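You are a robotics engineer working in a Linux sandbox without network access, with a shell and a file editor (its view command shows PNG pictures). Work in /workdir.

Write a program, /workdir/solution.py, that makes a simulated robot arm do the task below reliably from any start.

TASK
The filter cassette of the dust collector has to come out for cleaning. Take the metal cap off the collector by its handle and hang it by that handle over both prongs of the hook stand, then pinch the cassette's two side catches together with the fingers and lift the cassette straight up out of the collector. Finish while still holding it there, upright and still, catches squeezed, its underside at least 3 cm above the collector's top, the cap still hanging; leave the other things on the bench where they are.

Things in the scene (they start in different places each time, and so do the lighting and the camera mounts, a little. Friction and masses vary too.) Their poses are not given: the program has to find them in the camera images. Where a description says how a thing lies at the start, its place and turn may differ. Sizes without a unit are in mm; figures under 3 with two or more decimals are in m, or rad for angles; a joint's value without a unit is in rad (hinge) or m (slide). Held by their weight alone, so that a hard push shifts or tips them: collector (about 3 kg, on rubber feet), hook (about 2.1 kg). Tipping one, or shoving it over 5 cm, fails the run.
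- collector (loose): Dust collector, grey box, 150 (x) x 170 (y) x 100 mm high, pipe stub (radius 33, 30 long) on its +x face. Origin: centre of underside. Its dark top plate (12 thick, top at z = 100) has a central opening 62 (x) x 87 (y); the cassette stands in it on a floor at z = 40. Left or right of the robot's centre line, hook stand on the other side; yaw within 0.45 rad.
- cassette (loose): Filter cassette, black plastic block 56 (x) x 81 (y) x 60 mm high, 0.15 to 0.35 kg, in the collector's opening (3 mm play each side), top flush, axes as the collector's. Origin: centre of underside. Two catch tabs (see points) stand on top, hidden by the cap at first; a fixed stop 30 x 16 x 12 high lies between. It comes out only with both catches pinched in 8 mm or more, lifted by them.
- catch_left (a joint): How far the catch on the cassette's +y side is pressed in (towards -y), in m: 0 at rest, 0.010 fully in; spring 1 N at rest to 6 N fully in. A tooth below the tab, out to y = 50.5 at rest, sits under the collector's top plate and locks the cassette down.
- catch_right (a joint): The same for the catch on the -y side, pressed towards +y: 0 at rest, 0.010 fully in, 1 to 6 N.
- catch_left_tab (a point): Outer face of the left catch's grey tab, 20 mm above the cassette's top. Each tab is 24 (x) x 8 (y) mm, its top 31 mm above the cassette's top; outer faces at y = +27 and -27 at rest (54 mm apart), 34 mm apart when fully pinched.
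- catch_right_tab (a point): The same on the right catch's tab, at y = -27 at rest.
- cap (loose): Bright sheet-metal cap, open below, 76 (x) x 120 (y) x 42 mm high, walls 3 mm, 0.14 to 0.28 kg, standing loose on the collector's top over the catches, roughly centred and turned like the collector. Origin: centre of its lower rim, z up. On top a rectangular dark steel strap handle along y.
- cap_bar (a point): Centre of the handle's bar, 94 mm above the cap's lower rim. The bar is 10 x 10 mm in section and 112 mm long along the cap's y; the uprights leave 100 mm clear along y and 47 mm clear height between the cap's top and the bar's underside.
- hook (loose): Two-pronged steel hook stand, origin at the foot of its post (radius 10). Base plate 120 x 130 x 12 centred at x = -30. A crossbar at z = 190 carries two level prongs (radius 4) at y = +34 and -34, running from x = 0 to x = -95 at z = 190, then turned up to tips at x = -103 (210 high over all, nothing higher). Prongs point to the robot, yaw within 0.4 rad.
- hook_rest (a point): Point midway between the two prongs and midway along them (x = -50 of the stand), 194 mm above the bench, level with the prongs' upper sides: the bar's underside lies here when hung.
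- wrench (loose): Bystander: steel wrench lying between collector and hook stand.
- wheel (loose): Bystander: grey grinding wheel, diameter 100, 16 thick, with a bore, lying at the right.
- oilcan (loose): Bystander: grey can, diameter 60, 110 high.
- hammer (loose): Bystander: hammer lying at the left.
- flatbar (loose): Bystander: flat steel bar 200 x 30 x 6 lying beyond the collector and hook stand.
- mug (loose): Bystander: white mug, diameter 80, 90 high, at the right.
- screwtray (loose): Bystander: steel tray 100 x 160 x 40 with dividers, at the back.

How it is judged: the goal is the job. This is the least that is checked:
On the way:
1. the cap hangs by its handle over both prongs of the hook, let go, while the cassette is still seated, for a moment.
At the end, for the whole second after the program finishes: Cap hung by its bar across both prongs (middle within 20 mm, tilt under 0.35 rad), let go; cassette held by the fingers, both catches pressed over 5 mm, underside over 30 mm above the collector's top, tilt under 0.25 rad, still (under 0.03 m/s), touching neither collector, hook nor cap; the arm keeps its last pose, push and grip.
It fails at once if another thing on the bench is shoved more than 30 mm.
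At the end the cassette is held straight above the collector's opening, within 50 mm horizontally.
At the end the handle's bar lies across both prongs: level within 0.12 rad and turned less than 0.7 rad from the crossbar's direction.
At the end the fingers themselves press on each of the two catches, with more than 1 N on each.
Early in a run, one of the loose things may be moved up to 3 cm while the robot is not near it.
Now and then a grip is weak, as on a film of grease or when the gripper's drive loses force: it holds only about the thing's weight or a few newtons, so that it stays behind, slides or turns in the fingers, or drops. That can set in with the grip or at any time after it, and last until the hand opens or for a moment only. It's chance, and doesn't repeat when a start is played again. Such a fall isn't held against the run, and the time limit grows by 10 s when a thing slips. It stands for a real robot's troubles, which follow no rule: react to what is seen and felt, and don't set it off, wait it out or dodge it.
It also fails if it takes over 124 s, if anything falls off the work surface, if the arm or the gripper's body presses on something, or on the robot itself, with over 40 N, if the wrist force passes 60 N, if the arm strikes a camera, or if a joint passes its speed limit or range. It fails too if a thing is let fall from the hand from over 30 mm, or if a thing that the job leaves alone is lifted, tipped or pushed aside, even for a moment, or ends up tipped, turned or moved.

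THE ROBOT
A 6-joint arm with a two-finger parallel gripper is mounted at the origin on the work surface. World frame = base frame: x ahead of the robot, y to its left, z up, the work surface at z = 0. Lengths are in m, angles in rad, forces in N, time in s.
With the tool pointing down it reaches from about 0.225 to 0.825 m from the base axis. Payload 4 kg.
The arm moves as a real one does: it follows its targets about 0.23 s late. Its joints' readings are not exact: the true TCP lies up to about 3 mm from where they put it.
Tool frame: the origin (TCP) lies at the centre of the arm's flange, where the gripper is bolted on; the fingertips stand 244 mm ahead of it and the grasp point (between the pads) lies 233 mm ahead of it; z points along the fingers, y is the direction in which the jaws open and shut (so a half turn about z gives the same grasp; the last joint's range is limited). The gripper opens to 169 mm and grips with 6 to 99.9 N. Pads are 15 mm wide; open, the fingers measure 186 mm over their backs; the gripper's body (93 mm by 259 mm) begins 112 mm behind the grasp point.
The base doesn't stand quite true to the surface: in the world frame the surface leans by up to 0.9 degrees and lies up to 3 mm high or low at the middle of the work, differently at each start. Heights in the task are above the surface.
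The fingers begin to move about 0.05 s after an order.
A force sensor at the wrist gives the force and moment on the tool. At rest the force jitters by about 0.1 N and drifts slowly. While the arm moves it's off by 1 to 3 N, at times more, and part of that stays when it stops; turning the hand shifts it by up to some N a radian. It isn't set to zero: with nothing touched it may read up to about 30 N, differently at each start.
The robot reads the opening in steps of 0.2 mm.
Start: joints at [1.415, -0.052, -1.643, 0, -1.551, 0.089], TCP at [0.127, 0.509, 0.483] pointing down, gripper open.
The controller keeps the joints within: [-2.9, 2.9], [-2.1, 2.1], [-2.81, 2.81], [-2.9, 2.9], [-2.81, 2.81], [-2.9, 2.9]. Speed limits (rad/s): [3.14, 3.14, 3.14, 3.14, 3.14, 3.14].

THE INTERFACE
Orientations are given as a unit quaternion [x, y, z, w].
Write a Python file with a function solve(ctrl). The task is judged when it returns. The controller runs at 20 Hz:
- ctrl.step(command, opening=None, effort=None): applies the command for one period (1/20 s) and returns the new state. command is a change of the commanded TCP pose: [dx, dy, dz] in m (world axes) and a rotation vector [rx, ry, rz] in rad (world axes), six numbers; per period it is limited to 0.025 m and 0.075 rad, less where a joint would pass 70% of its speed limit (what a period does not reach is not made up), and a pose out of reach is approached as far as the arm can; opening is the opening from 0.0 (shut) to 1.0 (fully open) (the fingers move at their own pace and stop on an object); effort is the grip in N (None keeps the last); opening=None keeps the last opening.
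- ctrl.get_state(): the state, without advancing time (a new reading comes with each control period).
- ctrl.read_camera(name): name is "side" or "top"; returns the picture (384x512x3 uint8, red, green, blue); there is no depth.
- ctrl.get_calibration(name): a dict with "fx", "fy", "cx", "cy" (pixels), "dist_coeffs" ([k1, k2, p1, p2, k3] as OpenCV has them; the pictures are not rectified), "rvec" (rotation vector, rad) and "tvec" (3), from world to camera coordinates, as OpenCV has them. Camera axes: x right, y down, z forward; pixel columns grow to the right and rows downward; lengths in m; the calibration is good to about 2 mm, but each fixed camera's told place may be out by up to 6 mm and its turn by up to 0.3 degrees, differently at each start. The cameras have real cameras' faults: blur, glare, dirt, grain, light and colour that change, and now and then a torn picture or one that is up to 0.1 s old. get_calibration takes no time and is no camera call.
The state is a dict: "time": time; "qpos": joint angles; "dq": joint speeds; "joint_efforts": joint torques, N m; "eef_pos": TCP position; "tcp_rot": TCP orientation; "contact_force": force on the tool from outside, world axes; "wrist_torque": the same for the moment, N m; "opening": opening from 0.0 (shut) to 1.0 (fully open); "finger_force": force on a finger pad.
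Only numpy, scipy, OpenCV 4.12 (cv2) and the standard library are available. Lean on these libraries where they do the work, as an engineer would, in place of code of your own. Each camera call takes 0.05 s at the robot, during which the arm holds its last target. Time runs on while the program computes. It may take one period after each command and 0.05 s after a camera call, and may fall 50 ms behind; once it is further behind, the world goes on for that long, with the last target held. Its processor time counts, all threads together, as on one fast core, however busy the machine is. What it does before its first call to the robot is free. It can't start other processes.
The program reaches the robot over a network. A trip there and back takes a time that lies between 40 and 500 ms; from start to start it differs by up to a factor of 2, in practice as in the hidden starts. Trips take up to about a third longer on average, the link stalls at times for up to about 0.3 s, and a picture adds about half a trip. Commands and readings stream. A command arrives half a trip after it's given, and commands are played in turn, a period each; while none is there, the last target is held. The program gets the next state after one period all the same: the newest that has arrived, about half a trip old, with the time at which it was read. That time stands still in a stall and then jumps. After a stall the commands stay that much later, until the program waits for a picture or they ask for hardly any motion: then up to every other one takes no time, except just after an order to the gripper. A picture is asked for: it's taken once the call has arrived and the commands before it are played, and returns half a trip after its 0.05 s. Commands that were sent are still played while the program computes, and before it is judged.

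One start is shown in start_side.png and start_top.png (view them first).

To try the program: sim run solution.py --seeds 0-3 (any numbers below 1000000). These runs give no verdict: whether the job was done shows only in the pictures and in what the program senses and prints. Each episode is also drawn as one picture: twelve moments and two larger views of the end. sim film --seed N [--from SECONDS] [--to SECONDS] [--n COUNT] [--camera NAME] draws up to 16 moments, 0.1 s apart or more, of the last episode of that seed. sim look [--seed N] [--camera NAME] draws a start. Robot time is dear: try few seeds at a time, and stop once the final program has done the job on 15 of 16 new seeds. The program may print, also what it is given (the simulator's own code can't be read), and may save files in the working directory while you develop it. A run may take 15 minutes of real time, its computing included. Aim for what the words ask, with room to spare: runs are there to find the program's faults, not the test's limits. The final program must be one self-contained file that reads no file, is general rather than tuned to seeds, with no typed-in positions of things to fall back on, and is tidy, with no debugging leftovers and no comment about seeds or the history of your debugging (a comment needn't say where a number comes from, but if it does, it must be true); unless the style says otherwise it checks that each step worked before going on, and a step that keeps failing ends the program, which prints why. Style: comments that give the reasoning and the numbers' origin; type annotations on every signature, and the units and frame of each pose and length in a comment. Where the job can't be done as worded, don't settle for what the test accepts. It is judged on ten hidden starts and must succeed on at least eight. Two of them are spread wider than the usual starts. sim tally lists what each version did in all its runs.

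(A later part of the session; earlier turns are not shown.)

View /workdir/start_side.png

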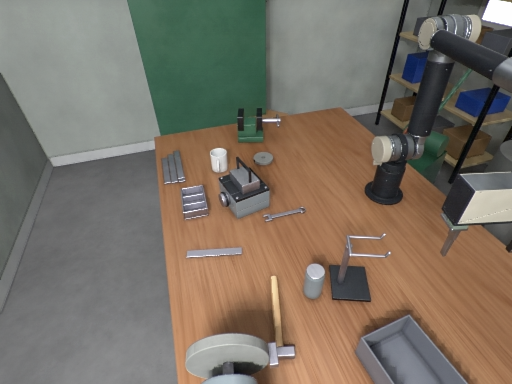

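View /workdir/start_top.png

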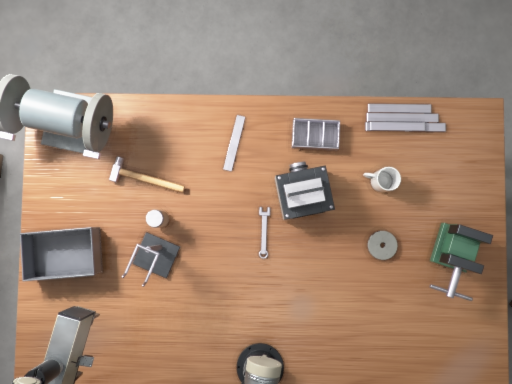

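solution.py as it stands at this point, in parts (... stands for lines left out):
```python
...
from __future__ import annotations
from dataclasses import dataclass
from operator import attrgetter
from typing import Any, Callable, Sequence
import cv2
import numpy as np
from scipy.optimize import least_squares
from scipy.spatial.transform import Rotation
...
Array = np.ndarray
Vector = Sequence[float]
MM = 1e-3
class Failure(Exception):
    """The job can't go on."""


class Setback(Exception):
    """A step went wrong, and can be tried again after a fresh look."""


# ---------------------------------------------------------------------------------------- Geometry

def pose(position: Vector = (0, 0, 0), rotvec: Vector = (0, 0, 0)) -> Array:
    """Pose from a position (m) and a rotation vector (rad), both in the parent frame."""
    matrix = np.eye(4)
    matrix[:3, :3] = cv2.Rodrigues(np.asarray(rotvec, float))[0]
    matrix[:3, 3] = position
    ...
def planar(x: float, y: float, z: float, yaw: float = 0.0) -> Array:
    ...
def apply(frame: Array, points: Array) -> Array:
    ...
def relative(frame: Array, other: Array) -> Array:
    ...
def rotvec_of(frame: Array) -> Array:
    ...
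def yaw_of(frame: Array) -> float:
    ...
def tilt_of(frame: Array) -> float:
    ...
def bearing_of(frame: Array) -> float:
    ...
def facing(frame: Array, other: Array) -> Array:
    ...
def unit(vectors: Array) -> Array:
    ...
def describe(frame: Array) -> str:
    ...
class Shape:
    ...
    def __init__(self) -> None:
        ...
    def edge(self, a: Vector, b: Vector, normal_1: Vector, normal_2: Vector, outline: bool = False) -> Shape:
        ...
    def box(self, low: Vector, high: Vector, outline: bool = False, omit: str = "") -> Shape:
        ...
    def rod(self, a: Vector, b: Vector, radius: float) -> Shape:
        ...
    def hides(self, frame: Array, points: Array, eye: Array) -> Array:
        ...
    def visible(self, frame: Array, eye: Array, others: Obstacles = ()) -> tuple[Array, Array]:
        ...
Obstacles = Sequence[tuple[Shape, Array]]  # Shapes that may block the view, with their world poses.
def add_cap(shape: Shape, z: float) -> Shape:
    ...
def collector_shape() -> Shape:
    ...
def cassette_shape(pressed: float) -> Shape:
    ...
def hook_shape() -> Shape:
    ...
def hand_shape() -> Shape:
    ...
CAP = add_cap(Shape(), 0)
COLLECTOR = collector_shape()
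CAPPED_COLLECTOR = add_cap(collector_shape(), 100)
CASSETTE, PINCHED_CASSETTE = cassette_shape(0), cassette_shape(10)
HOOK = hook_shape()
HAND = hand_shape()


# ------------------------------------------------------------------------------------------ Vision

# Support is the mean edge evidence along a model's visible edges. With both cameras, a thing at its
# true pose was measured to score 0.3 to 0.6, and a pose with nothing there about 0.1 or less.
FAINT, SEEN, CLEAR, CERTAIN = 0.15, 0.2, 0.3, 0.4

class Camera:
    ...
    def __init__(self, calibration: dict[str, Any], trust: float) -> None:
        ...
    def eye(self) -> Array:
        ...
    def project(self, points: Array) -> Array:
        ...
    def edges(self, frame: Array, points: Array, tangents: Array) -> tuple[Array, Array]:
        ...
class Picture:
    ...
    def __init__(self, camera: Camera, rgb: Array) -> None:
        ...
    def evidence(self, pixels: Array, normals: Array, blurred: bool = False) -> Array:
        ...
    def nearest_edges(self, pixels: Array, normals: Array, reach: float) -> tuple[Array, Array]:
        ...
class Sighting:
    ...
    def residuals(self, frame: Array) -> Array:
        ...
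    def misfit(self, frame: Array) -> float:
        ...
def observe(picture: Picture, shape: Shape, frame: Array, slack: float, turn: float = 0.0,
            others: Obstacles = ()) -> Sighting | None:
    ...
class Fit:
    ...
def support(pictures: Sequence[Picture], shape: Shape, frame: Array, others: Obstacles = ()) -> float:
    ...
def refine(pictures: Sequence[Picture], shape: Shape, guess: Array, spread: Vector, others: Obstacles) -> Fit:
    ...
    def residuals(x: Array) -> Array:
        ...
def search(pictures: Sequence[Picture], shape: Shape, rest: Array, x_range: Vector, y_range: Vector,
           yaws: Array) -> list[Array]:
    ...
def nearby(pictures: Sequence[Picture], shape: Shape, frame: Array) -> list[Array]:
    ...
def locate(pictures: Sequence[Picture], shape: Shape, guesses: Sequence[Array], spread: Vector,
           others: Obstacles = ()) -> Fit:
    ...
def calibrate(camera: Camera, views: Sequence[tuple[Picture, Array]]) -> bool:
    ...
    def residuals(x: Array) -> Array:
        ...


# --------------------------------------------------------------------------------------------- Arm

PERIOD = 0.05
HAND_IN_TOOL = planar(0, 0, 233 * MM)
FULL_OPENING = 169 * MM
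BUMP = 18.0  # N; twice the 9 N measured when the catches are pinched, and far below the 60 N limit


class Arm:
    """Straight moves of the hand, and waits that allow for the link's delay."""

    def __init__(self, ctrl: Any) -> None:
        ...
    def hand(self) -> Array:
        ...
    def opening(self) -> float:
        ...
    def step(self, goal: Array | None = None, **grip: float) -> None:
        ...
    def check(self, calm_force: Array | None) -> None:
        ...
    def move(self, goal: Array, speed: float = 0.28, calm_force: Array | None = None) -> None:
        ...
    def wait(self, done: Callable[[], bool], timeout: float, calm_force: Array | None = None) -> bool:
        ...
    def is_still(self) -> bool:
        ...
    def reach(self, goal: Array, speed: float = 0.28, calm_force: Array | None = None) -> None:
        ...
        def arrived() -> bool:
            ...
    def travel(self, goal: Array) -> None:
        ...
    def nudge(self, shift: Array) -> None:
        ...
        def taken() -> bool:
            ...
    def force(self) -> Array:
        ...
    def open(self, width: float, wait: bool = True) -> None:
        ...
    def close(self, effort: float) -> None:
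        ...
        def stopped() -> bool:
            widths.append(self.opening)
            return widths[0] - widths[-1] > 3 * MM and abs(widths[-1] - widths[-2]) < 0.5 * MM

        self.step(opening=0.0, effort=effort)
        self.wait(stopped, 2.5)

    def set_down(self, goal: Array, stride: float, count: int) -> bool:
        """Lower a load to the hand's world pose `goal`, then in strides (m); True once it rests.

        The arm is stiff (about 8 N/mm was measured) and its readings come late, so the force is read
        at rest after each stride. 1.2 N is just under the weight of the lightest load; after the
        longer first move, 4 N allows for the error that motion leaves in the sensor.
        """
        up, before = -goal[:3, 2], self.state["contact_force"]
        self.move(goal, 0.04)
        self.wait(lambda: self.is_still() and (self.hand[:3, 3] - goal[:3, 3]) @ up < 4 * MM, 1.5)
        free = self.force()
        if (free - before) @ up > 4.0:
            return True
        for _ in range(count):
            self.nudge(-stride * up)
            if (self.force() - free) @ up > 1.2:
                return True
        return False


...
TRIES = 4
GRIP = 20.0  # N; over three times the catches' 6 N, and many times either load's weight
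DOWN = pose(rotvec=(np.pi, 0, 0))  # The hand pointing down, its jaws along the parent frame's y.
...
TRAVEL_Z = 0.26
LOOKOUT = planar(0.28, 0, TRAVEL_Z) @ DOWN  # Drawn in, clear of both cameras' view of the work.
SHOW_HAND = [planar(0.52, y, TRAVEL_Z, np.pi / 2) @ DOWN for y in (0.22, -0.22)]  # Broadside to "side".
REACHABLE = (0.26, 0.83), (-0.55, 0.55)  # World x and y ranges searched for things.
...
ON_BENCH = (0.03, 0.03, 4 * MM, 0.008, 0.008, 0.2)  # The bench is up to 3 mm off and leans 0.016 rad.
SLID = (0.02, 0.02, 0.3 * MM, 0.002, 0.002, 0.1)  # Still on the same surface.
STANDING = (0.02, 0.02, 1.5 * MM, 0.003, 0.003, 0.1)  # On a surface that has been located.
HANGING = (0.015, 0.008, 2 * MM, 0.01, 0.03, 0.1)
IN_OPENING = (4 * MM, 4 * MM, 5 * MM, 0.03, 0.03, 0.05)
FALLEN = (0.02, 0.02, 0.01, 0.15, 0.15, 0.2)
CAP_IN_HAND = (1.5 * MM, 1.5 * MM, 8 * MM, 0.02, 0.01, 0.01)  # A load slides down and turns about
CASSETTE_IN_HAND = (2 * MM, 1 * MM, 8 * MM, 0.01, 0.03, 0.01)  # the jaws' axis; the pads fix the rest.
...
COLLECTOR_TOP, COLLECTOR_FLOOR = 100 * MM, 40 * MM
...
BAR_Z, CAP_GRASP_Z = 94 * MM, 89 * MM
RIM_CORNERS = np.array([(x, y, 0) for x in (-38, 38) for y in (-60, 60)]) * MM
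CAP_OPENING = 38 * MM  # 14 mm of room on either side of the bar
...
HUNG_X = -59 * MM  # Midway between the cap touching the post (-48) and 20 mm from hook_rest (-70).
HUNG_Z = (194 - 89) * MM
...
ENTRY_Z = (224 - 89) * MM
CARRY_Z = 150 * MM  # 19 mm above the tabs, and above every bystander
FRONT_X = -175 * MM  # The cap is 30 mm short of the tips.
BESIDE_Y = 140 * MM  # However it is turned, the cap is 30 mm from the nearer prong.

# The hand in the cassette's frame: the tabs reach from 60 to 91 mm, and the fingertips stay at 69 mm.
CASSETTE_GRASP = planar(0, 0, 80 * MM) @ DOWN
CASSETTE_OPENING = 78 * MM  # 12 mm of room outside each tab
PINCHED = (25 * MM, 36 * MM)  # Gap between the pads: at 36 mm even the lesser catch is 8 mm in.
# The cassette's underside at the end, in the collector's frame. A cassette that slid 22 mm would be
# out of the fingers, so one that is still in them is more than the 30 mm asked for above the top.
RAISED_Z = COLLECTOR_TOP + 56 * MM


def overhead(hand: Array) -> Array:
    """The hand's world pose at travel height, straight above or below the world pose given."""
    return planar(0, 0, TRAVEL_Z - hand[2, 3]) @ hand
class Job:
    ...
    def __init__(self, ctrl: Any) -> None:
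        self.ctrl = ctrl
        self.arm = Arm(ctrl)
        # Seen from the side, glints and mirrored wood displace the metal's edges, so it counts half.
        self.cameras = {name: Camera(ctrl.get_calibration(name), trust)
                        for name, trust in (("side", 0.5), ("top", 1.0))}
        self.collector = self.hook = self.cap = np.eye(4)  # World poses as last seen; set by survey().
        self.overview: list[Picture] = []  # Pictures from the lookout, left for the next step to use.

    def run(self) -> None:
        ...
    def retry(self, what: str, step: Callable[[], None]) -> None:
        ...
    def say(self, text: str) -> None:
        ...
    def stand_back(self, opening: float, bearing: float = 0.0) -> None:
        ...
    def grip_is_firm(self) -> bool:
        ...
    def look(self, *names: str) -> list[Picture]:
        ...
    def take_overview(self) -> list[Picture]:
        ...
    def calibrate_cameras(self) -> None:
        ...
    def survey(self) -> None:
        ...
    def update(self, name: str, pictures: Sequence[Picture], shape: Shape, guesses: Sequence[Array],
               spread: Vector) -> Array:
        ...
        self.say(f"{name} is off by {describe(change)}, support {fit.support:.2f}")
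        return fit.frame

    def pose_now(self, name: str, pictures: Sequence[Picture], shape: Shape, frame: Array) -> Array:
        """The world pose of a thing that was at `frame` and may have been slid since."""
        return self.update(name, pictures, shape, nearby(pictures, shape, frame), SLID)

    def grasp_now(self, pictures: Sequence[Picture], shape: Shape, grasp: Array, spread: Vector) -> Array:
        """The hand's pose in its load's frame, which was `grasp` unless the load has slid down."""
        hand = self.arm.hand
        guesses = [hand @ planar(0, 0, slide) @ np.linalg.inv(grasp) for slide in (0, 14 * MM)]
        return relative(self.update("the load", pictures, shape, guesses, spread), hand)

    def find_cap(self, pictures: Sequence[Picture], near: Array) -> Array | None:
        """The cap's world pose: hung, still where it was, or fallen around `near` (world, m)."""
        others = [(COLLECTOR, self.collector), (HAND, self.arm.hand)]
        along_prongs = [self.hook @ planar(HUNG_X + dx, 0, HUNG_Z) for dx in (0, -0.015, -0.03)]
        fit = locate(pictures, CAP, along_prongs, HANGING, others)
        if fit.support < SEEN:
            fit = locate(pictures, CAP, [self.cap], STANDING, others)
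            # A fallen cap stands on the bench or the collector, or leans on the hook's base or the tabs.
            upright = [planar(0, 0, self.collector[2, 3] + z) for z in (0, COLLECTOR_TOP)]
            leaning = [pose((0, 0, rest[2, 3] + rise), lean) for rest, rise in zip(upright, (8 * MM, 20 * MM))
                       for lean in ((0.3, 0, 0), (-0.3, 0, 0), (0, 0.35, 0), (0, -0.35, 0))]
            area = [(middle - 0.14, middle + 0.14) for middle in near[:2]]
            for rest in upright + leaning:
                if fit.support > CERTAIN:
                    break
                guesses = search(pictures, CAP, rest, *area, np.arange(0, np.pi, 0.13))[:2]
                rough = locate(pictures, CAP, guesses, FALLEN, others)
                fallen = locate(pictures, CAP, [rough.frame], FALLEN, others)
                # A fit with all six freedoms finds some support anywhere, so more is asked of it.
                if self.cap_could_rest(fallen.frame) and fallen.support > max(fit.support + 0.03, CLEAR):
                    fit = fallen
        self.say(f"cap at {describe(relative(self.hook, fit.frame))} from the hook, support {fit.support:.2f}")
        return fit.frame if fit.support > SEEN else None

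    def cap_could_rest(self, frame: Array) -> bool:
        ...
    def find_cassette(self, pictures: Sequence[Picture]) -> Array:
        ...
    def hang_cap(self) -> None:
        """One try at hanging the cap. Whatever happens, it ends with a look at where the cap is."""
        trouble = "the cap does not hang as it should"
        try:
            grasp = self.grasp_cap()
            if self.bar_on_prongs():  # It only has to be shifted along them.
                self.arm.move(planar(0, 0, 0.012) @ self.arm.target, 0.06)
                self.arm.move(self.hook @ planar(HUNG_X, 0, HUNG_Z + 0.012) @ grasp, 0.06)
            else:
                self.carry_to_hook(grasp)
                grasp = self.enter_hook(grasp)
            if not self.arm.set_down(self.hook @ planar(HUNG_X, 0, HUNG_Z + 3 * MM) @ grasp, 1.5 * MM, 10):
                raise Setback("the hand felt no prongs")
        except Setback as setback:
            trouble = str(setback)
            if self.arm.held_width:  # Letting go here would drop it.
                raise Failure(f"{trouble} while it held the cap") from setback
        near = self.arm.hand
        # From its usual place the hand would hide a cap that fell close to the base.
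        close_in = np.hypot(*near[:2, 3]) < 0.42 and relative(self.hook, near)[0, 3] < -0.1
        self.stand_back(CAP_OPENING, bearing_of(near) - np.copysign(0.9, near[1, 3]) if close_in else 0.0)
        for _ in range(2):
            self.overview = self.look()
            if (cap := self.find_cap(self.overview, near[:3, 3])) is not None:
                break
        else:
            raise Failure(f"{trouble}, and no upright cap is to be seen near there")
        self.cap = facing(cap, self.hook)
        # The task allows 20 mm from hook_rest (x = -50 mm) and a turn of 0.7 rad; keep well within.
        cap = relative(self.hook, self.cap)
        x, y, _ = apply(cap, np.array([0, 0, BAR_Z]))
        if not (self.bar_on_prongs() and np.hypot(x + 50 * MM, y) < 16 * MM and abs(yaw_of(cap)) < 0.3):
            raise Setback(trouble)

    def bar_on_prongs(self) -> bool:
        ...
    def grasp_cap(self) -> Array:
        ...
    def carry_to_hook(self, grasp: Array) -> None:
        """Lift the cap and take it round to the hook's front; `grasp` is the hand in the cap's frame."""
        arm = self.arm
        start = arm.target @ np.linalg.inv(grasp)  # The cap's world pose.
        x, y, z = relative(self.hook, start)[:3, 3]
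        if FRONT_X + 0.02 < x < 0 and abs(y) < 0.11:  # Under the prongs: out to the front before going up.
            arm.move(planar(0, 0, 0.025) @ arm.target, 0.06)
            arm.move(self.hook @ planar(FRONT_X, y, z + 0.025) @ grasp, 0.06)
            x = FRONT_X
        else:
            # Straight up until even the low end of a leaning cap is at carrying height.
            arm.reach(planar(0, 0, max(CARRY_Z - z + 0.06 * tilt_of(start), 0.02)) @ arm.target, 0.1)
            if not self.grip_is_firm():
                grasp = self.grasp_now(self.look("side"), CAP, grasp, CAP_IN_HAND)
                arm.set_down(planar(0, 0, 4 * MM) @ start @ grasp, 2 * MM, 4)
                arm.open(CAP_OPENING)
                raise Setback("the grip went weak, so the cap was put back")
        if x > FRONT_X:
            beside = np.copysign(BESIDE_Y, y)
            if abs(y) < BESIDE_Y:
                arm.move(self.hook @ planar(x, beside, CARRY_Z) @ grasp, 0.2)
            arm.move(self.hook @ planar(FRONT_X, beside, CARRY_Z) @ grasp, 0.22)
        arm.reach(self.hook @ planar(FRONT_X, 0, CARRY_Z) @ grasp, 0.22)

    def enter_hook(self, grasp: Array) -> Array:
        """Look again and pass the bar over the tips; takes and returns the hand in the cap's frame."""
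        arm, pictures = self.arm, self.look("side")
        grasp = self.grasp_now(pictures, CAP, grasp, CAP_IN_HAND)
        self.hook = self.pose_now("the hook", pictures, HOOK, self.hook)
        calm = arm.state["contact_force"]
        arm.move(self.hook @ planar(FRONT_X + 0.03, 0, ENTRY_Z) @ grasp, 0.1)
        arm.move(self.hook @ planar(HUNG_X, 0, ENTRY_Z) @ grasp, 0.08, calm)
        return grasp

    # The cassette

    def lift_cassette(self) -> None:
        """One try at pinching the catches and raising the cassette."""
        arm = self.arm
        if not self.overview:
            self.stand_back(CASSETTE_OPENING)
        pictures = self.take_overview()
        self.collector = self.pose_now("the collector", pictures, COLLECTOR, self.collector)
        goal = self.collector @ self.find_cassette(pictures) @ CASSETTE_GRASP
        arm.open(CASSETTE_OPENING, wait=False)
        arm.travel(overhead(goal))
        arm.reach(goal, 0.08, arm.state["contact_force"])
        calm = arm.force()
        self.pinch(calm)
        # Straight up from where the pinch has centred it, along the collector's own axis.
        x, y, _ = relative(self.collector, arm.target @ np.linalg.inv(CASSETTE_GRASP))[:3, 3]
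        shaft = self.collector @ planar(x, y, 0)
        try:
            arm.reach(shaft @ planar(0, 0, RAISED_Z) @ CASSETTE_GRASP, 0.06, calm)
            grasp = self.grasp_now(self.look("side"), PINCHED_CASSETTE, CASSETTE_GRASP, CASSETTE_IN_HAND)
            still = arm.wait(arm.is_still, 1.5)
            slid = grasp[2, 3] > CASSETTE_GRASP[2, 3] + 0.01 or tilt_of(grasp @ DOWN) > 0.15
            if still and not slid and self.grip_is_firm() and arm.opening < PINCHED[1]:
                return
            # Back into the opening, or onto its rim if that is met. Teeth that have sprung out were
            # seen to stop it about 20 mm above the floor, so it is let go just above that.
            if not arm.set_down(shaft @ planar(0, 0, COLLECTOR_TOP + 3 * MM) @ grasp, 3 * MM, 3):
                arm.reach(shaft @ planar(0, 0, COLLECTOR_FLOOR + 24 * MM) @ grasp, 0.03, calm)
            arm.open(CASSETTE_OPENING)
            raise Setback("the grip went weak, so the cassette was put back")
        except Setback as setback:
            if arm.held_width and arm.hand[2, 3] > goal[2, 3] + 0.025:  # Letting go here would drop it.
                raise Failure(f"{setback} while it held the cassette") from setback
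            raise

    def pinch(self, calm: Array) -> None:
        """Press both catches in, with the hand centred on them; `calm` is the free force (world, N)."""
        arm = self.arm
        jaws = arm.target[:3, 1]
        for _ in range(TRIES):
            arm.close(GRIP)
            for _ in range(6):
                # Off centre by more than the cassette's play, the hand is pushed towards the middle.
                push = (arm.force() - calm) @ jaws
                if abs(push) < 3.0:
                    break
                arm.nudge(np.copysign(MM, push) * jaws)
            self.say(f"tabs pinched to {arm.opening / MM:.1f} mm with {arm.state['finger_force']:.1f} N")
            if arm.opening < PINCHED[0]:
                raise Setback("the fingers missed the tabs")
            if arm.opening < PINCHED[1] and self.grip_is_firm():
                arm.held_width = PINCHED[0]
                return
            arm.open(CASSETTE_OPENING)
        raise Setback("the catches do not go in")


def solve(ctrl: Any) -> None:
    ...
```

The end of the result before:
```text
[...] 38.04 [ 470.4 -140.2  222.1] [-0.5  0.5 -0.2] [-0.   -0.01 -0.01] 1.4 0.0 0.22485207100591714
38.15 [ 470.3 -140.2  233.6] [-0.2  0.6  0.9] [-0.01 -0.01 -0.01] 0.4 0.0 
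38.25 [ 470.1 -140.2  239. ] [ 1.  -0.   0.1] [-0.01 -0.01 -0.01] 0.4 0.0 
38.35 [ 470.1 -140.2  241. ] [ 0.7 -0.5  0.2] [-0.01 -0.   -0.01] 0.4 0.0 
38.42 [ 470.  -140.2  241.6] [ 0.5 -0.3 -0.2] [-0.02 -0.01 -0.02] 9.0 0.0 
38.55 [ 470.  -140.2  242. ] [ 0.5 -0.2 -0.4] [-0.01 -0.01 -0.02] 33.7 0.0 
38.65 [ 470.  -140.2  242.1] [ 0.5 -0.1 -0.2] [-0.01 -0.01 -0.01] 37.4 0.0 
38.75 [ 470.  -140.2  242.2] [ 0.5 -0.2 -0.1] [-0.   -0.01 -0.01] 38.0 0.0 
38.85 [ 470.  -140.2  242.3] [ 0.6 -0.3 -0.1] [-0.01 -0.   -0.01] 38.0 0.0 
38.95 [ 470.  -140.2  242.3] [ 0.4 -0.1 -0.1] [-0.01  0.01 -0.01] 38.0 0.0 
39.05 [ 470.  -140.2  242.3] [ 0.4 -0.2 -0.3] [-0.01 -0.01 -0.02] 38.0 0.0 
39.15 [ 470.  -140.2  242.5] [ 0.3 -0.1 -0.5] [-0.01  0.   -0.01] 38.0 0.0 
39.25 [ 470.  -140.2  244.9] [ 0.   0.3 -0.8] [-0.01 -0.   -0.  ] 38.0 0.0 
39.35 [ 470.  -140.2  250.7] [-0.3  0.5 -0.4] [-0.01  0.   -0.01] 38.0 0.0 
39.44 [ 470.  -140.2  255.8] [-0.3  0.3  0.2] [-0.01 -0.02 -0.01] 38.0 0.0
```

```bash
cd /workdir; python3 - <<'E'
s=open('solution.py').read()
def rep(a,b):
    global s
    assert s.count(a)==1,(s.count(a),a); s=s.replace(a,b)
a=s.index("    def set_down("); b=s.index("# ----------------------------------------------------------------------------------------"+"----- Job")
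s=s[:a]+'''    def set_down(self, goal: Array, slide: float, stride: float, beyond: float) -> bool:
        """Lower a load until it rests on something; False if nothing is met by `beyond` (m) past the goal.

        `goal` is the hand's world pose at which the load would rest if it had not slid down by `slide`
        (m). The arm is stiff (about 8 N/mm was measured) and its readings come late, so the last part
        is covered in strides (m), with the force read at rest after each.
        """
        up, height = -goal[:3, 2], max(slide, 0.0) + 3 * MM
        # Higher up the load can still drop out, and the commands under way would then drive the shut
        # fingers into it. So stop, and see that it is still there, before going lower.
        if (self.target[:3, 3] - goal[:3, 3]) @ up > GRIP_DEPTH > height:
            self.reach(pose(GRIP_DEPTH * up) @ goal, 0.05)
        before, start = self.state["contact_force"], pose(height * up) @ goal
        self.move(start, 0.04)
        self.wait(lambda: self.is_still() and (self.hand[:3, 3] - start[:3, 3]) @ up < 4 * MM, 1.5)
        free = self.force()
        if (free - before) @ up > 4.0:  # N; more than the error that a move leaves in the sensor
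            return True
        for _ in range(round((height + beyond) / stride)):
            self.nudge(-stride * up)
            if (self.force() - free) @ up > 1.2:  # N; just under the weight of the lightest load
                return True
        return False


'''+s[b:]
rep("BUMP = 18.0","GRIP_DEPTH = 21 * MM  # How far the bar, or a tab, reaches up between the fingers.\nBUMP = 18.0")
a=s.index("    def grasp_now("); b=s.index("    def find_cap(")
s=s[:a]+'''    def load_slide(self, pictures: Sequence[Picture], shape: Shape, grasp: Array, spread: Vector) -> float:
        """How far (m) the load has slid down since it was gripped with the hand at `grasp` in its frame."""
        hand = self.arm.hand
        guesses = [hand @ planar(0, 0, slide) @ np.linalg.inv(grasp) for slide in (0, 14 * MM)]
        return float(guesses[0][2, 3] - self.update("the load", pictures, shape, guesses, spread)[2, 3])

'''+s[b:]
rep('''            grasp = self.grasp_cap()
''','''            grasp, slide = self.grasp_cap(), 0.0
''')
rep('''                grasp = self.enter_hook(grasp)
            if not self.arm.set_down(self.hook @ planar(HUNG_X, 0, HUNG_Z + 3 * MM) @ grasp, 1.5 * MM, 10):''','''                slide = self.enter_hook(grasp)
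            if not self.arm.set_down(self.hook @ planar(HUNG_X, 0, HUNG_Z) @ grasp, slide, 1.5 * MM, 0.012):''')
rep('''                grasp = self.grasp_now(self.look("side"), CAP, grasp, CAP_IN_HAND)
                arm.set_down(planar(0, 0, 4 * MM) @ start @ grasp, 2 * MM, 4)
''','''                slide = self.load_slide(self.look("side"), CAP, grasp, CAP_IN_HAND)
                arm.set_down(start @ grasp, slide, 2 * MM, 4 * MM)
''')
a=s.index("    def enter_hook("); b=s.index("    # The cassette\n")
s=s[:a]+'''    def enter_hook(self, grasp: Array) -> float:
        """Pass the bar over the tips; `grasp` is the hand in the cap's frame. Returns the slide seen (m)."""
        arm, pictures = self.arm, self.look("side")
        slide = self.load_slide(pictures, CAP, grasp, CAP_IN_HAND)
        self.hook = self.pose_now("the hook", pictures, HOOK, self.hook)
        # Made up for only so far that the cap would still fit if the slide had been misjudged.
        z, calm = ENTRY_Z + np.clip(slide, -4 * MM, 7 * MM), arm.state["contact_force"]
        arm.move(self.hook @ planar(FRONT_X + 0.02, 0, z) @ grasp, 0.1)
        arm.move(self.hook @ planar(HUNG_X, 0, z) @ grasp, 0.08, calm)
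        return slide

'''+s[b:]
a=s.index("            grasp = self.grasp_now(self.look(\"side\"), PINCHED"); b=s.index("            arm.open(CASSETTE_OPENING)\n            raise Setback(\"the grip went weak, so the cassette")
s=s[:a]+'''            slide = self.load_slide(self.look("side"), PINCHED_CASSETTE, CASSETTE_GRASP, CASSETTE_IN_HAND)
            # Black on black is hard to see, so the picture alone calls for a new grip only once.
            sliding = slide > 0.01 and not self.cassette_put_back
            if arm.wait(arm.is_still, 1.5) and self.grip_is_firm() and arm.opening < PINCHED[1] and not sliding:
                return
            # Back into the opening, or onto its rim if that is met. Teeth that have sprung out were
            # seen to stop it about 20 mm above the floor, so it is let go just above that.
            self.cassette_put_back = True
            if not arm.set_down(shaft @ planar(0, 0, COLLECTOR_TOP) @ CASSETTE_GRASP, slide, 3 * MM, 6 * MM):
                arm.reach(shaft @ planar(0, 0, COLLECTOR_FLOOR + 24 * MM) @ CASSETTE_GRASP, 0.03, calm)
'''+s[b:]
rep("left for the next step to use.\n","left for the next step to use.\n        self.cassette_put_back = False\n")
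open('solution.py','w').write(s)
E
sed -n 600,990p solution.py; awk 'length>118{print FILENAME": "FNR": "length}' solution.py; python3 -m pyflakes solution.py
```

```text
TRIES = 4
GRIP = 20.0  # N; over three times the catches' 6 N, and many times either load's weight
DOWN = pose(rotvec=(np.pi, 0, 0))  # The hand pointing down, its jaws along the parent frame's y.

# World poses of the hand. At this height the fingertips pass 39 mm above the hook, the tallest thing.
TRAVEL_Z = 0.26
LOOKOUT = planar(0.28, 0, TRAVEL_Z) @ DOWN  # Drawn in, clear of both cameras' view of the work.
SHOW_HAND = [planar(0.52, y, TRAVEL_Z, np.pi / 2) @ DOWN for y in (0.22, -0.22)]  # Broadside to "side".
REACHABLE = (0.26, 0.83), (-0.55, 0.55)  # World x and y ranges searched for things.

# How far a pose may be from its guess: x, y, z (m) and turns about them (rad), in the thing's frame.
ON_BENCH = (0.03, 0.03, 4 * MM, 0.008, 0.008, 0.2)  # The bench is up to 3 mm off and leans 0.016 rad.
SLID = (0.02, 0.02, 0.3 * MM, 0.002, 0.002, 0.1)  # Still on the same surface.
STANDING = (0.02, 0.02, 1.5 * MM, 0.003, 0.003, 0.1)  # On a surface that has been located.
HANGING = (0.015, 0.008, 2 * MM, 0.01, 0.03, 0.1)
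IN_OPENING = (4 * MM, 4 * MM, 5 * MM, 0.03, 0.03, 0.05)
FALLEN = (0.02, 0.02, 0.01, 0.15, 0.15, 0.2)
CAP_IN_HAND = (1.5 * MM, 1.5 * MM, 8 * MM, 0.02, 0.01, 0.01)  # A load slides down and turns about
CASSETTE_IN_HAND = (2 * MM, 1 * MM, 8 * MM, 0.01, 0.03, 0.01)  # the jaws' axis; the pads fix the rest.

# Heights in the collector's frame, from the task.
COLLECTOR_TOP, COLLECTOR_FLOOR = 100 * MM, 40 * MM

# In the cap's frame. The bar is held 5 mm deeper than the pads' middle, 16 mm from the fingertips.
BAR_Z, CAP_GRASP_Z = 94 * MM, 89 * MM
RIM_CORNERS = np.array([(x, y, 0) for x in (-38, 38) for y in (-60, 60)]) * MM
CAP_OPENING = 38 * MM  # 14 mm of room on either side of the bar

# Places of the cap's origin in the hook's frame; the bar's underside is 89 mm above that origin.
HUNG_X = -59 * MM  # Midway between the cap touching the post (-48) and 20 mm from hook_rest (-70).
HUNG_Z = (194 - 89) * MM
# The bar passes the tips from 210 mm up, and the cap's top passes under the prongs up to 233 mm.
# A little above the middle leaves more room for the bar to slide down in the fingers.
ENTRY_Z = (224 - 89) * MM
CARRY_Z = 150 * MM  # 19 mm above the tabs, and above every bystander
FRONT_X = -175 * MM  # The cap is 30 mm short of the tips.
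BESIDE_Y = 140 * MM  # However it is turned, the cap is 30 mm from the nearer prong.

# The hand in the cassette's frame: the tabs reach from 60 to 91 mm, and the fingertips stay at 69 mm.
CASSETTE_GRASP = planar(0, 0, 80 * MM) @ DOWN
CASSETTE_OPENING = 78 * MM  # 12 mm of room outside each tab
PINCHED = (25 * MM, 36 * MM)  # Gap between the pads: at 36 mm even the lesser catch is 8 mm in.
# The cassette's underside at the end, in the collector's frame. A cassette that slid 22 mm would be
# out of the fingers, so one that is still in them is more than the 30 mm asked for above the top.
RAISED_Z = COLLECTOR_TOP + 56 * MM


def overhead(hand: Array) -> Array:
    """The hand's world pose at travel height, straight above or below the world pose given."""
    return planar(0, 0, TRAVEL_Z - hand[2, 3]) @ hand


class Job:
    """The steps of the task."""

    def __init__(self, ctrl: Any) -> None:
        self.ctrl = ctrl
        self.arm = Arm(ctrl)
        # Seen from the side, glints and mirrored wood displace the metal's edges, so it counts half.
        self.cameras = {name: Camera(ctrl.get_calibration(name), trust)
                        for name, trust in (("side", 0.5), ("top", 1.0))}
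        self.collector = self.hook = self.cap = np.eye(4)  # World poses as last seen; set by survey().
        self.overview: list[Picture] = []  # Pictures from the lookout, left for the next step to use.
        self.cassette_put_back = False

    def run(self) -> None:
        """The whole job."""
        self.retry("calibrating the cameras", self.calibrate_cameras)
        self.retry("finding the things", self.survey)
        self.retry("hanging the cap", self.hang_cap)
        self.retry("lifting the cassette", self.lift_cassette)

    def retry(self, what: str, step: Callable[[], None]) -> None:
        """Run a step until it passes without a setback."""
        for attempt in range(1, TRIES + 1):
            try:
                return step()
            except Setback as setback:
                self.say(f"{what}, try {attempt}: {setback}")
        raise Failure(f"{what} failed {TRIES} times")

    def say(self, text: str) -> None:
        """Log a line."""
        print(f"{self.arm.state['time']:5.1f} s  {text}")

    def stand_back(self, opening: float, bearing: float = 0.0) -> None:
        """Open to this gap (m), rise, and go to the lookout, swung round the base by `bearing` (rad)."""
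        self.arm.open(opening)
        self.arm.move(overhead(self.arm.target))
        self.arm.travel(planar(0, 0, 0, bearing) @ LOOKOUT)

    def grip_is_firm(self) -> bool:
        """Whether the pads press with most of the force that was asked for."""
        return self.arm.state["finger_force"] > 0.75 * GRIP

    # Seeing

    def look(self, *names: str) -> list[Picture]:
        """Pictures from these cameras, or from both."""
        images = {name: self.ctrl.read_camera(name) for name in names or self.cameras}
        self.arm.state = self.ctrl.get_state()
        return [Picture(self.cameras[name], image) for name, image in images.items()]

    def take_overview(self) -> list[Picture]:
        """The pictures that the last step left, or else new ones."""
        pictures, self.overview = self.overview or self.look(), []
        return pictures

    def calibrate_cameras(self) -> None:
        """Show the hand on both sides of the work and at the lookout, and fit the cameras to it."""
        self.arm.open(CAP_OPENING, wait=False)
        views = []
        for goal in (*SHOW_HAND, LOOKOUT):
            self.arm.travel(goal)
            self.overview = self.look()
            views += [(picture, self.arm.hand) for picture in self.overview]
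        for name, camera in self.cameras.items():
            if not calibrate(camera, [view for view in views if view[0].camera is camera]):
                raise Setback(f"the {name} camera did not show the hand clearly")

    def survey(self) -> None:
        """Find the hook, the collector and the cap on it."""
        pictures = self.take_overview()
        yaws = np.arange(-0.7, 0.71, 0.1)  # rad; the stated 0.45 and some to spare
        hook, both = (locate(pictures, shape, search(pictures, shape, np.eye(4), *REACHABLE, yaws)[:3], ON_BENCH)
                      for shape in (HOOK, CAPPED_COLLECTOR))
        # The cap need not be centred, so each of the two gets a fit of its own.
        on_top, guess = planar(0, 0, COLLECTOR_TOP), planar(*both.frame[:2, 3], 0, yaw_of(both.frame))
        collector = locate(pictures, COLLECTOR, nearby(pictures, COLLECTOR, guess), ON_BENCH,
                           [(CAP, both.frame @ on_top)])
        cap = locate(pictures, CAP, nearby(pictures, CAP, collector.frame @ on_top), STANDING)
        for name, fit in (("hook", hook), ("collector", collector), ("cap", cap)):
            self.say(f"{name} at {describe(fit.frame)}, support {fit.support:.2f}")
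            if fit.support < SEEN:
                raise Setback(f"the {name} was not found")
        self.hook, self.collector, self.cap = hook.frame, collector.frame, cap.frame

    def update(self, name: str, pictures: Sequence[Picture], shape: Shape, guesses: Sequence[Array],
               spread: Vector) -> Array:
        """The first of these world poses, unless the pictures clearly show that the thing has left it.

        Without clear evidence the old pose stands: a single oblique view can be 4 mm out in height.
        """
        old, others = guesses[0], [(HAND, self.arm.hand)]
        fit = locate(pictures, shape, guesses, spread, others)
        change = relative(old, fit.frame)
        shifted = np.linalg.norm(change[:3, 3]) > 4.5 * MM or np.linalg.norm(rotvec_of(change)) > 0.06
        if not shifted or fit.support < max(SEEN, support(pictures, shape, old, others) + 0.05):
            return old
        self.say(f"{name} is off by {describe(change)}, support {fit.support:.2f}")
        return fit.frame

    def pose_now(self, name: str, pictures: Sequence[Picture], shape: Shape, frame: Array) -> Array:
        """The world pose of a thing that was at `frame` and may have been slid since."""
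        return self.update(name, pictures, shape, nearby(pictures, shape, frame), SLID)

    def load_slide(self, pictures: Sequence[Picture], shape: Shape, grasp: Array, spread: Vector) -> float:
        """How far (m) the load has slid down since it was gripped with the hand at `grasp` in its frame."""
        hand = self.arm.hand
        guesses = [hand @ planar(0, 0, slide) @ np.linalg.inv(grasp) for slide in (0, 14 * MM)]
        return float(guesses[0][2, 3] - self.update("the load", pictures, shape, guesses, spread)[2, 3])

    def find_cap(self, pictures: Sequence[Picture], near: Array) -> Array | None:
        """The cap's world pose: hung, still where it was, or fallen around `near` (world, m)."""
        others = [(COLLECTOR, self.collector), (HAND, self.arm.hand)]
        along_prongs = [self.hook @ planar(HUNG_X + dx, 0, HUNG_Z) for dx in (0, -0.015, -0.03)]
        fit = locate(pictures, CAP, along_prongs, HANGING, others)
        if fit.support < SEEN:
            fit = locate(pictures, CAP, [self.cap], STANDING, others)
            # A fallen cap stands on the bench or the collector, or leans on the hook's base or the tabs.
            upright = [planar(0, 0, self.collector[2, 3] + z) for z in (0, COLLECTOR_TOP)]
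            leaning = [pose((0, 0, rest[2, 3] + rise), lean) for rest, rise in zip(upright, (8 * MM, 20 * MM))
                       for lean in ((0.3, 0, 0), (-0.3, 0, 0), (0, 0.35, 0), (0, -0.35, 0))]
            area = [(middle - 0.14, middle + 0.14) for middle in near[:2]]
            for rest in upright + leaning:
                if fit.support > CERTAIN:
                    break
                guesses = search(pictures, CAP, rest, *area, np.arange(0, np.pi, 0.13))[:2]
                rough = locate(pictures, CAP, guesses, FALLEN, others)
                fallen = locate(pictures, CAP, [rough.frame], FALLEN, others)
                # A fit with all six freedoms finds some support anywhere, so more is asked of it.
                if self.cap_could_rest(fallen.frame) and fallen.support > max(fit.support + 0.03, CLEAR):
                    fit = fallen
        self.say(f"cap at {describe(relative(self.hook, fit.frame))} from the hook, support {fit.support:.2f}")
        return fit.frame if fit.support > SEEN else None

    def cap_could_rest(self, frame: Array) -> bool:
        """Whether a cap at this world pose has its rim on the bench, the hook's base or the collector."""
        bench = (self.hook[2, 3] + self.collector[2, 3]) / 2  # World height, good to about 8 mm.
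        lowest = apply(frame, RIM_CORNERS)[:, 2].min() - bench
        over_base = np.abs(relative(self.hook, frame)[:2, 3] - (-0.03, 0)).max() < 0.065
        over_collector = np.abs(relative(self.collector, frame)[:2, 3]).max() < 0.1
        return bool(tilt_of(frame) < 0.6 and (abs(lowest) < 0.009 or over_base and abs(lowest - 0.012) < 0.009
                                              or over_collector and abs(lowest - COLLECTOR_TOP) < 0.035))

    def find_cassette(self, pictures: Sequence[Picture]) -> Array:
        """The cassette's pose in the collector's frame: seated, caught part of the way in, or on top."""
        others = [(COLLECTOR, self.collector), (HAND, self.arm.hand)]
        guesses = [self.collector @ planar(0, 0, z) for z in np.linspace(COLLECTOR_FLOOR, COLLECTOR_TOP, 7)]
        fit = locate(pictures, CASSETTE, guesses, IN_OPENING, others)
        seat = relative(self.collector, fit.frame)
        self.say(f"cassette at {describe(seat)} from the collector, support {fit.support:.2f}")
        if fit.support < SEEN:
            raise Setback("the cassette is not to be seen in or on the collector")
        z = seat[2, 3]
        if z > COLLECTOR_TOP - 0.015 or tilt_of(seat) > 0.06:
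            return seat
        # The opening holds it to 3 mm of the middle. If it is seated, the floor's height is a second
        # measurement of its own, and the two are averaged.
        return planar(0, 0, (z + COLLECTOR_FLOOR) / 2 if z < COLLECTOR_FLOOR + 0.01 else z)

    # The cap

    def hang_cap(self) -> None:
        """One try at hanging the cap. Whatever happens, it ends with a look at where the cap is."""
        trouble = "the cap does not hang as it should"
        try:
            grasp, slide = self.grasp_cap(), 0.0
            if self.bar_on_prongs():  # It only has to be shifted along them.
                self.arm.move(planar(0, 0, 0.012) @ self.arm.target, 0.06)
                self.arm.move(self.hook @ planar(HUNG_X, 0, HUNG_Z + 0.012) @ grasp, 0.06)
            else:
                self.carry_to_hook(grasp)
                slide = self.enter_hook(grasp)
            if not self.arm.set_down(self.hook @ planar(HUNG_X, 0, HUNG_Z) @ grasp, slide, 1.5 * MM, 0.012):
                raise Setback("the hand felt no prongs")
        except Setback as setback:
            trouble = str(setback)
            if self.arm.held_width:  # Letting go here would drop it.
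                raise Failure(f"{trouble} while it held the cap") from setback
        near = self.arm.hand
        # From its usual place the hand would hide a cap that fell close to the base.
        close_in = np.hypot(*near[:2, 3]) < 0.42 and relative(self.hook, near)[0, 3] < -0.1
        self.stand_back(CAP_OPENING, bearing_of(near) - np.copysign(0.9, near[1, 3]) if close_in else 0.0)
        for _ in range(2):
            self.overview = self.look()
            if (cap := self.find_cap(self.overview, near[:3, 3])) is not None:
                break
        else:
            raise Failure(f"{trouble}, and no upright cap is to be seen near there")
        self.cap = facing(cap, self.hook)
        # The task allows 20 mm from hook_rest (x = -50 mm) and a turn of 0.7 rad; keep well within.
        cap = relative(self.hook, self.cap)
        x, y, _ = apply(cap, np.array([0, 0, BAR_Z]))
        if not (self.bar_on_prongs() and np.hypot(x + 50 * MM, y) < 16 * MM and abs(yaw_of(cap)) < 0.3):
            raise Setback(trouble)

    def bar_on_prongs(self) -> bool:
        """Whether the cap, as last seen, hangs level on both prongs, anywhere along them."""
        cap = relative(self.hook, self.cap)
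        x, y, z = cap[:3, 3]
        return bool(-0.105 < x < -0.03 and abs(y) < 0.02 and abs(z - HUNG_Z) < 8 * MM and tilt_of(cap) < 0.1)

    def grasp_cap(self) -> Array:
        """Grip the bar from above; returns the hand's pose in the cap's frame."""
        arm, cap = self.arm, facing(self.cap, self.hook)
        # The pads square the cap up about its bar, so the jaws can be level however it leans.
        across = unit(np.cross(cap[:3, 1], (0, 0, 1)))
        bar = cap @ planar(0, 0, BAR_Z)
        bar[:3, :3] = np.c_[across, cap[:3, 1], np.cross(across, cap[:3, 1])]
        # Of the two equal grasps, take the one that keeps the last joint nearer its middle.
        twist = sum(bearing_of(frame) - yaw_of(frame) for frame in (bar, self.hook))
        grasp = planar(0, 0, CAP_GRASP_Z, np.copysign(np.pi / 2, twist)) @ DOWN
        goal = bar @ planar(0, 0, -BAR_Z) @ grasp
        arm.travel(overhead(goal))
        self.cap = self.pose_now("the cap", self.look("side"), CAP, cap)
        goal = self.cap @ relative(cap, goal)
        arm.move(overhead(goal))
        arm.reach(goal, 0.07, arm.state["contact_force"])
        for _ in range(TRIES):
            arm.close(GRIP)
            if not 7 * MM < arm.opening < 15 * MM:
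                raise Setback(f"the fingers closed to {arm.opening / MM:.1f} mm, not on the 10 mm bar")
            if self.grip_is_firm():
                arm.held_width = 5 * MM
                return grasp
            self.say("the grip on the bar is weak; gripping again")
            arm.open(CAP_OPENING)
        raise Setback("the grip stays weak")

    def carry_to_hook(self, grasp: Array) -> None:
        """Lift the cap and take it round to the hook's front; `grasp` is the hand in the cap's frame."""
        arm = self.arm
        start = arm.target @ np.linalg.inv(grasp)  # The cap's world pose.
        x, y, z = relative(self.hook, start)[:3, 3]
        if FRONT_X + 0.02 < x < 0 and abs(y) < 0.11:  # Under the prongs: out to the front before going up.
            arm.move(planar(0, 0, 0.025) @ arm.target, 0.06)
            arm.move(self.hook @ planar(FRONT_X, y, z + 0.025) @ grasp, 0.06)
            x = FRONT_X
        else:
            # Straight up until even the low end of a leaning cap is at carrying height.
            arm.reach(planar(0, 0, max(CARRY_Z - z + 0.06 * tilt_of(start), 0.02)) @ arm.target, 0.1)
            if not self.grip_is_firm():
                slide = self.load_slide(self.look("side"), CAP, grasp, CAP_IN_HAND)
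                arm.set_down(start @ grasp, slide, 2 * MM, 4 * MM)
                arm.open(CAP_OPENING)
                raise Setback("the grip went weak, so the cap was put back")
        if x > FRONT_X:
            beside = np.copysign(BESIDE_Y, y)
            if abs(y) < BESIDE_Y:
                arm.move(self.hook @ planar(x, beside, CARRY_Z) @ grasp, 0.2)
            arm.move(self.hook @ planar(FRONT_X, beside, CARRY_Z) @ grasp, 0.22)
        arm.reach(self.hook @ planar(FRONT_X, 0, CARRY_Z) @ grasp, 0.22)

    def enter_hook(self, grasp: Array) -> float:
        """Pass the bar over the tips; `grasp` is the hand in the cap's frame. Returns the slide seen (m)."""
        arm, pictures = self.arm, self.look("side")
        slide = self.load_slide(pictures, CAP, grasp, CAP_IN_HAND)
        self.hook = self.pose_now("the hook", pictures, HOOK, self.hook)
        # Made up for only so far that the cap would still fit if the slide had been misjudged.
        z, calm = ENTRY_Z + np.clip(slide, -4 * MM, 7 * MM), arm.state["contact_force"]
        arm.move(self.hook @ planar(FRONT_X + 0.02, 0, z) @ grasp, 0.1)
        arm.move(self.hook @ planar(HUNG_X, 0, z) @ grasp, 0.08, calm)
        return slide

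    # The cassette

    def lift_cassette(self) -> None:
        """One try at pinching the catches and raising the cassette."""
        arm = self.arm
        if not self.overview:
            self.stand_back(CASSETTE_OPENING)
        pictures = self.take_overview()
        self.collector = self.pose_now("the collector", pictures, COLLECTOR, self.collector)
        goal = self.collector @ self.find_cassette(pictures) @ CASSETTE_GRASP
        arm.open(CASSETTE_OPENING, wait=False)
        arm.travel(overhead(goal))
        arm.reach(goal, 0.08, arm.state["contact_force"])
        calm = arm.force()
        self.pinch(calm)
        # Straight up from where the pinch has centred it, along the collector's own axis.
        x, y, _ = relative(self.collector, arm.target @ np.linalg.inv(CASSETTE_GRASP))[:3, 3]
        shaft = self.collector @ planar(x, y, 0)
        try:
            arm.reach(shaft @ planar(0, 0, RAISED_Z) @ CASSETTE_GRASP, 0.06, calm)
            slide = self.load_slide(self.look("side"), PINCHED_CASSETTE, CASSETTE_GRASP, CASSETTE_IN_HAND)
            # Black on black is hard to see, so the picture alone calls for a new grip only once.
            sliding = slide > 0.01 and not self.cassette_put_back
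            if arm.wait(arm.is_still, 1.5) and self.grip_is_firm() and arm.opening < PINCHED[1] and not sliding:
                return
            # Back into the opening, or onto its rim if that is met. Teeth that have sprung out were
            # seen to stop it about 20 mm above the floor, so it is let go just above that.
            self.cassette_put_back = True
            if not arm.set_down(shaft @ planar(0, 0, COLLECTOR_TOP) @ CASSETTE_GRASP, slide, 3 * MM, 6 * MM):
                arm.reach(shaft @ planar(0, 0, COLLECTOR_FLOOR + 24 * MM) @ CASSETTE_GRASP, 0.03, calm)
            arm.open(CASSETTE_OPENING)
            raise Setback("the grip went weak, so the cassette was put back")
        except Setback as setback:
            if arm.held_width and arm.hand[2, 3] > goal[2, 3] + 0.025:  # Letting go here would drop it.
                raise Failure(f"{setback} while it held the cassette") from setback
            raise

    def pinch(self, calm: Array) -> None:
        """Press both catches in, with the hand centred on them; `calm` is the free force (world, N)."""
        arm = self.arm
        jaws = arm.target[:3, 1]
        for _ in range(TRIES):
            arm.close(GRIP)
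            for _ in range(6):
                # Off centre by more than the cassette's play, the hand is pushed towards the middle.
                push = (arm.force() - calm) @ jaws
                if abs(push) < 3.0:
                    break
                arm.nudge(np.copysign(MM, push) * jaws)
            self.say(f"tabs pinched to {arm.opening / MM:.1f} mm with {arm.state['finger_force']:.1f} N")
            if arm.opening < PINCHED[0]:
                raise Setback("the fingers missed the tabs")
            if arm.opening < PINCHED[1] and self.grip_is_firm():
                arm.held_width = PINCHED[0]
                return
            arm.open(CASSETTE_OPENING)
        raise Setback("the catches do not go in")


def solve(ctrl: Any) -> None:
    """Do the job, or print why it had to be given up."""
    job = Job(ctrl)
    try:
        job.run()
        job.say("done: the cap hangs and the cassette is held above the collector")
    except Failure as failure:
        job.say(f"giving up: {failure}")
```

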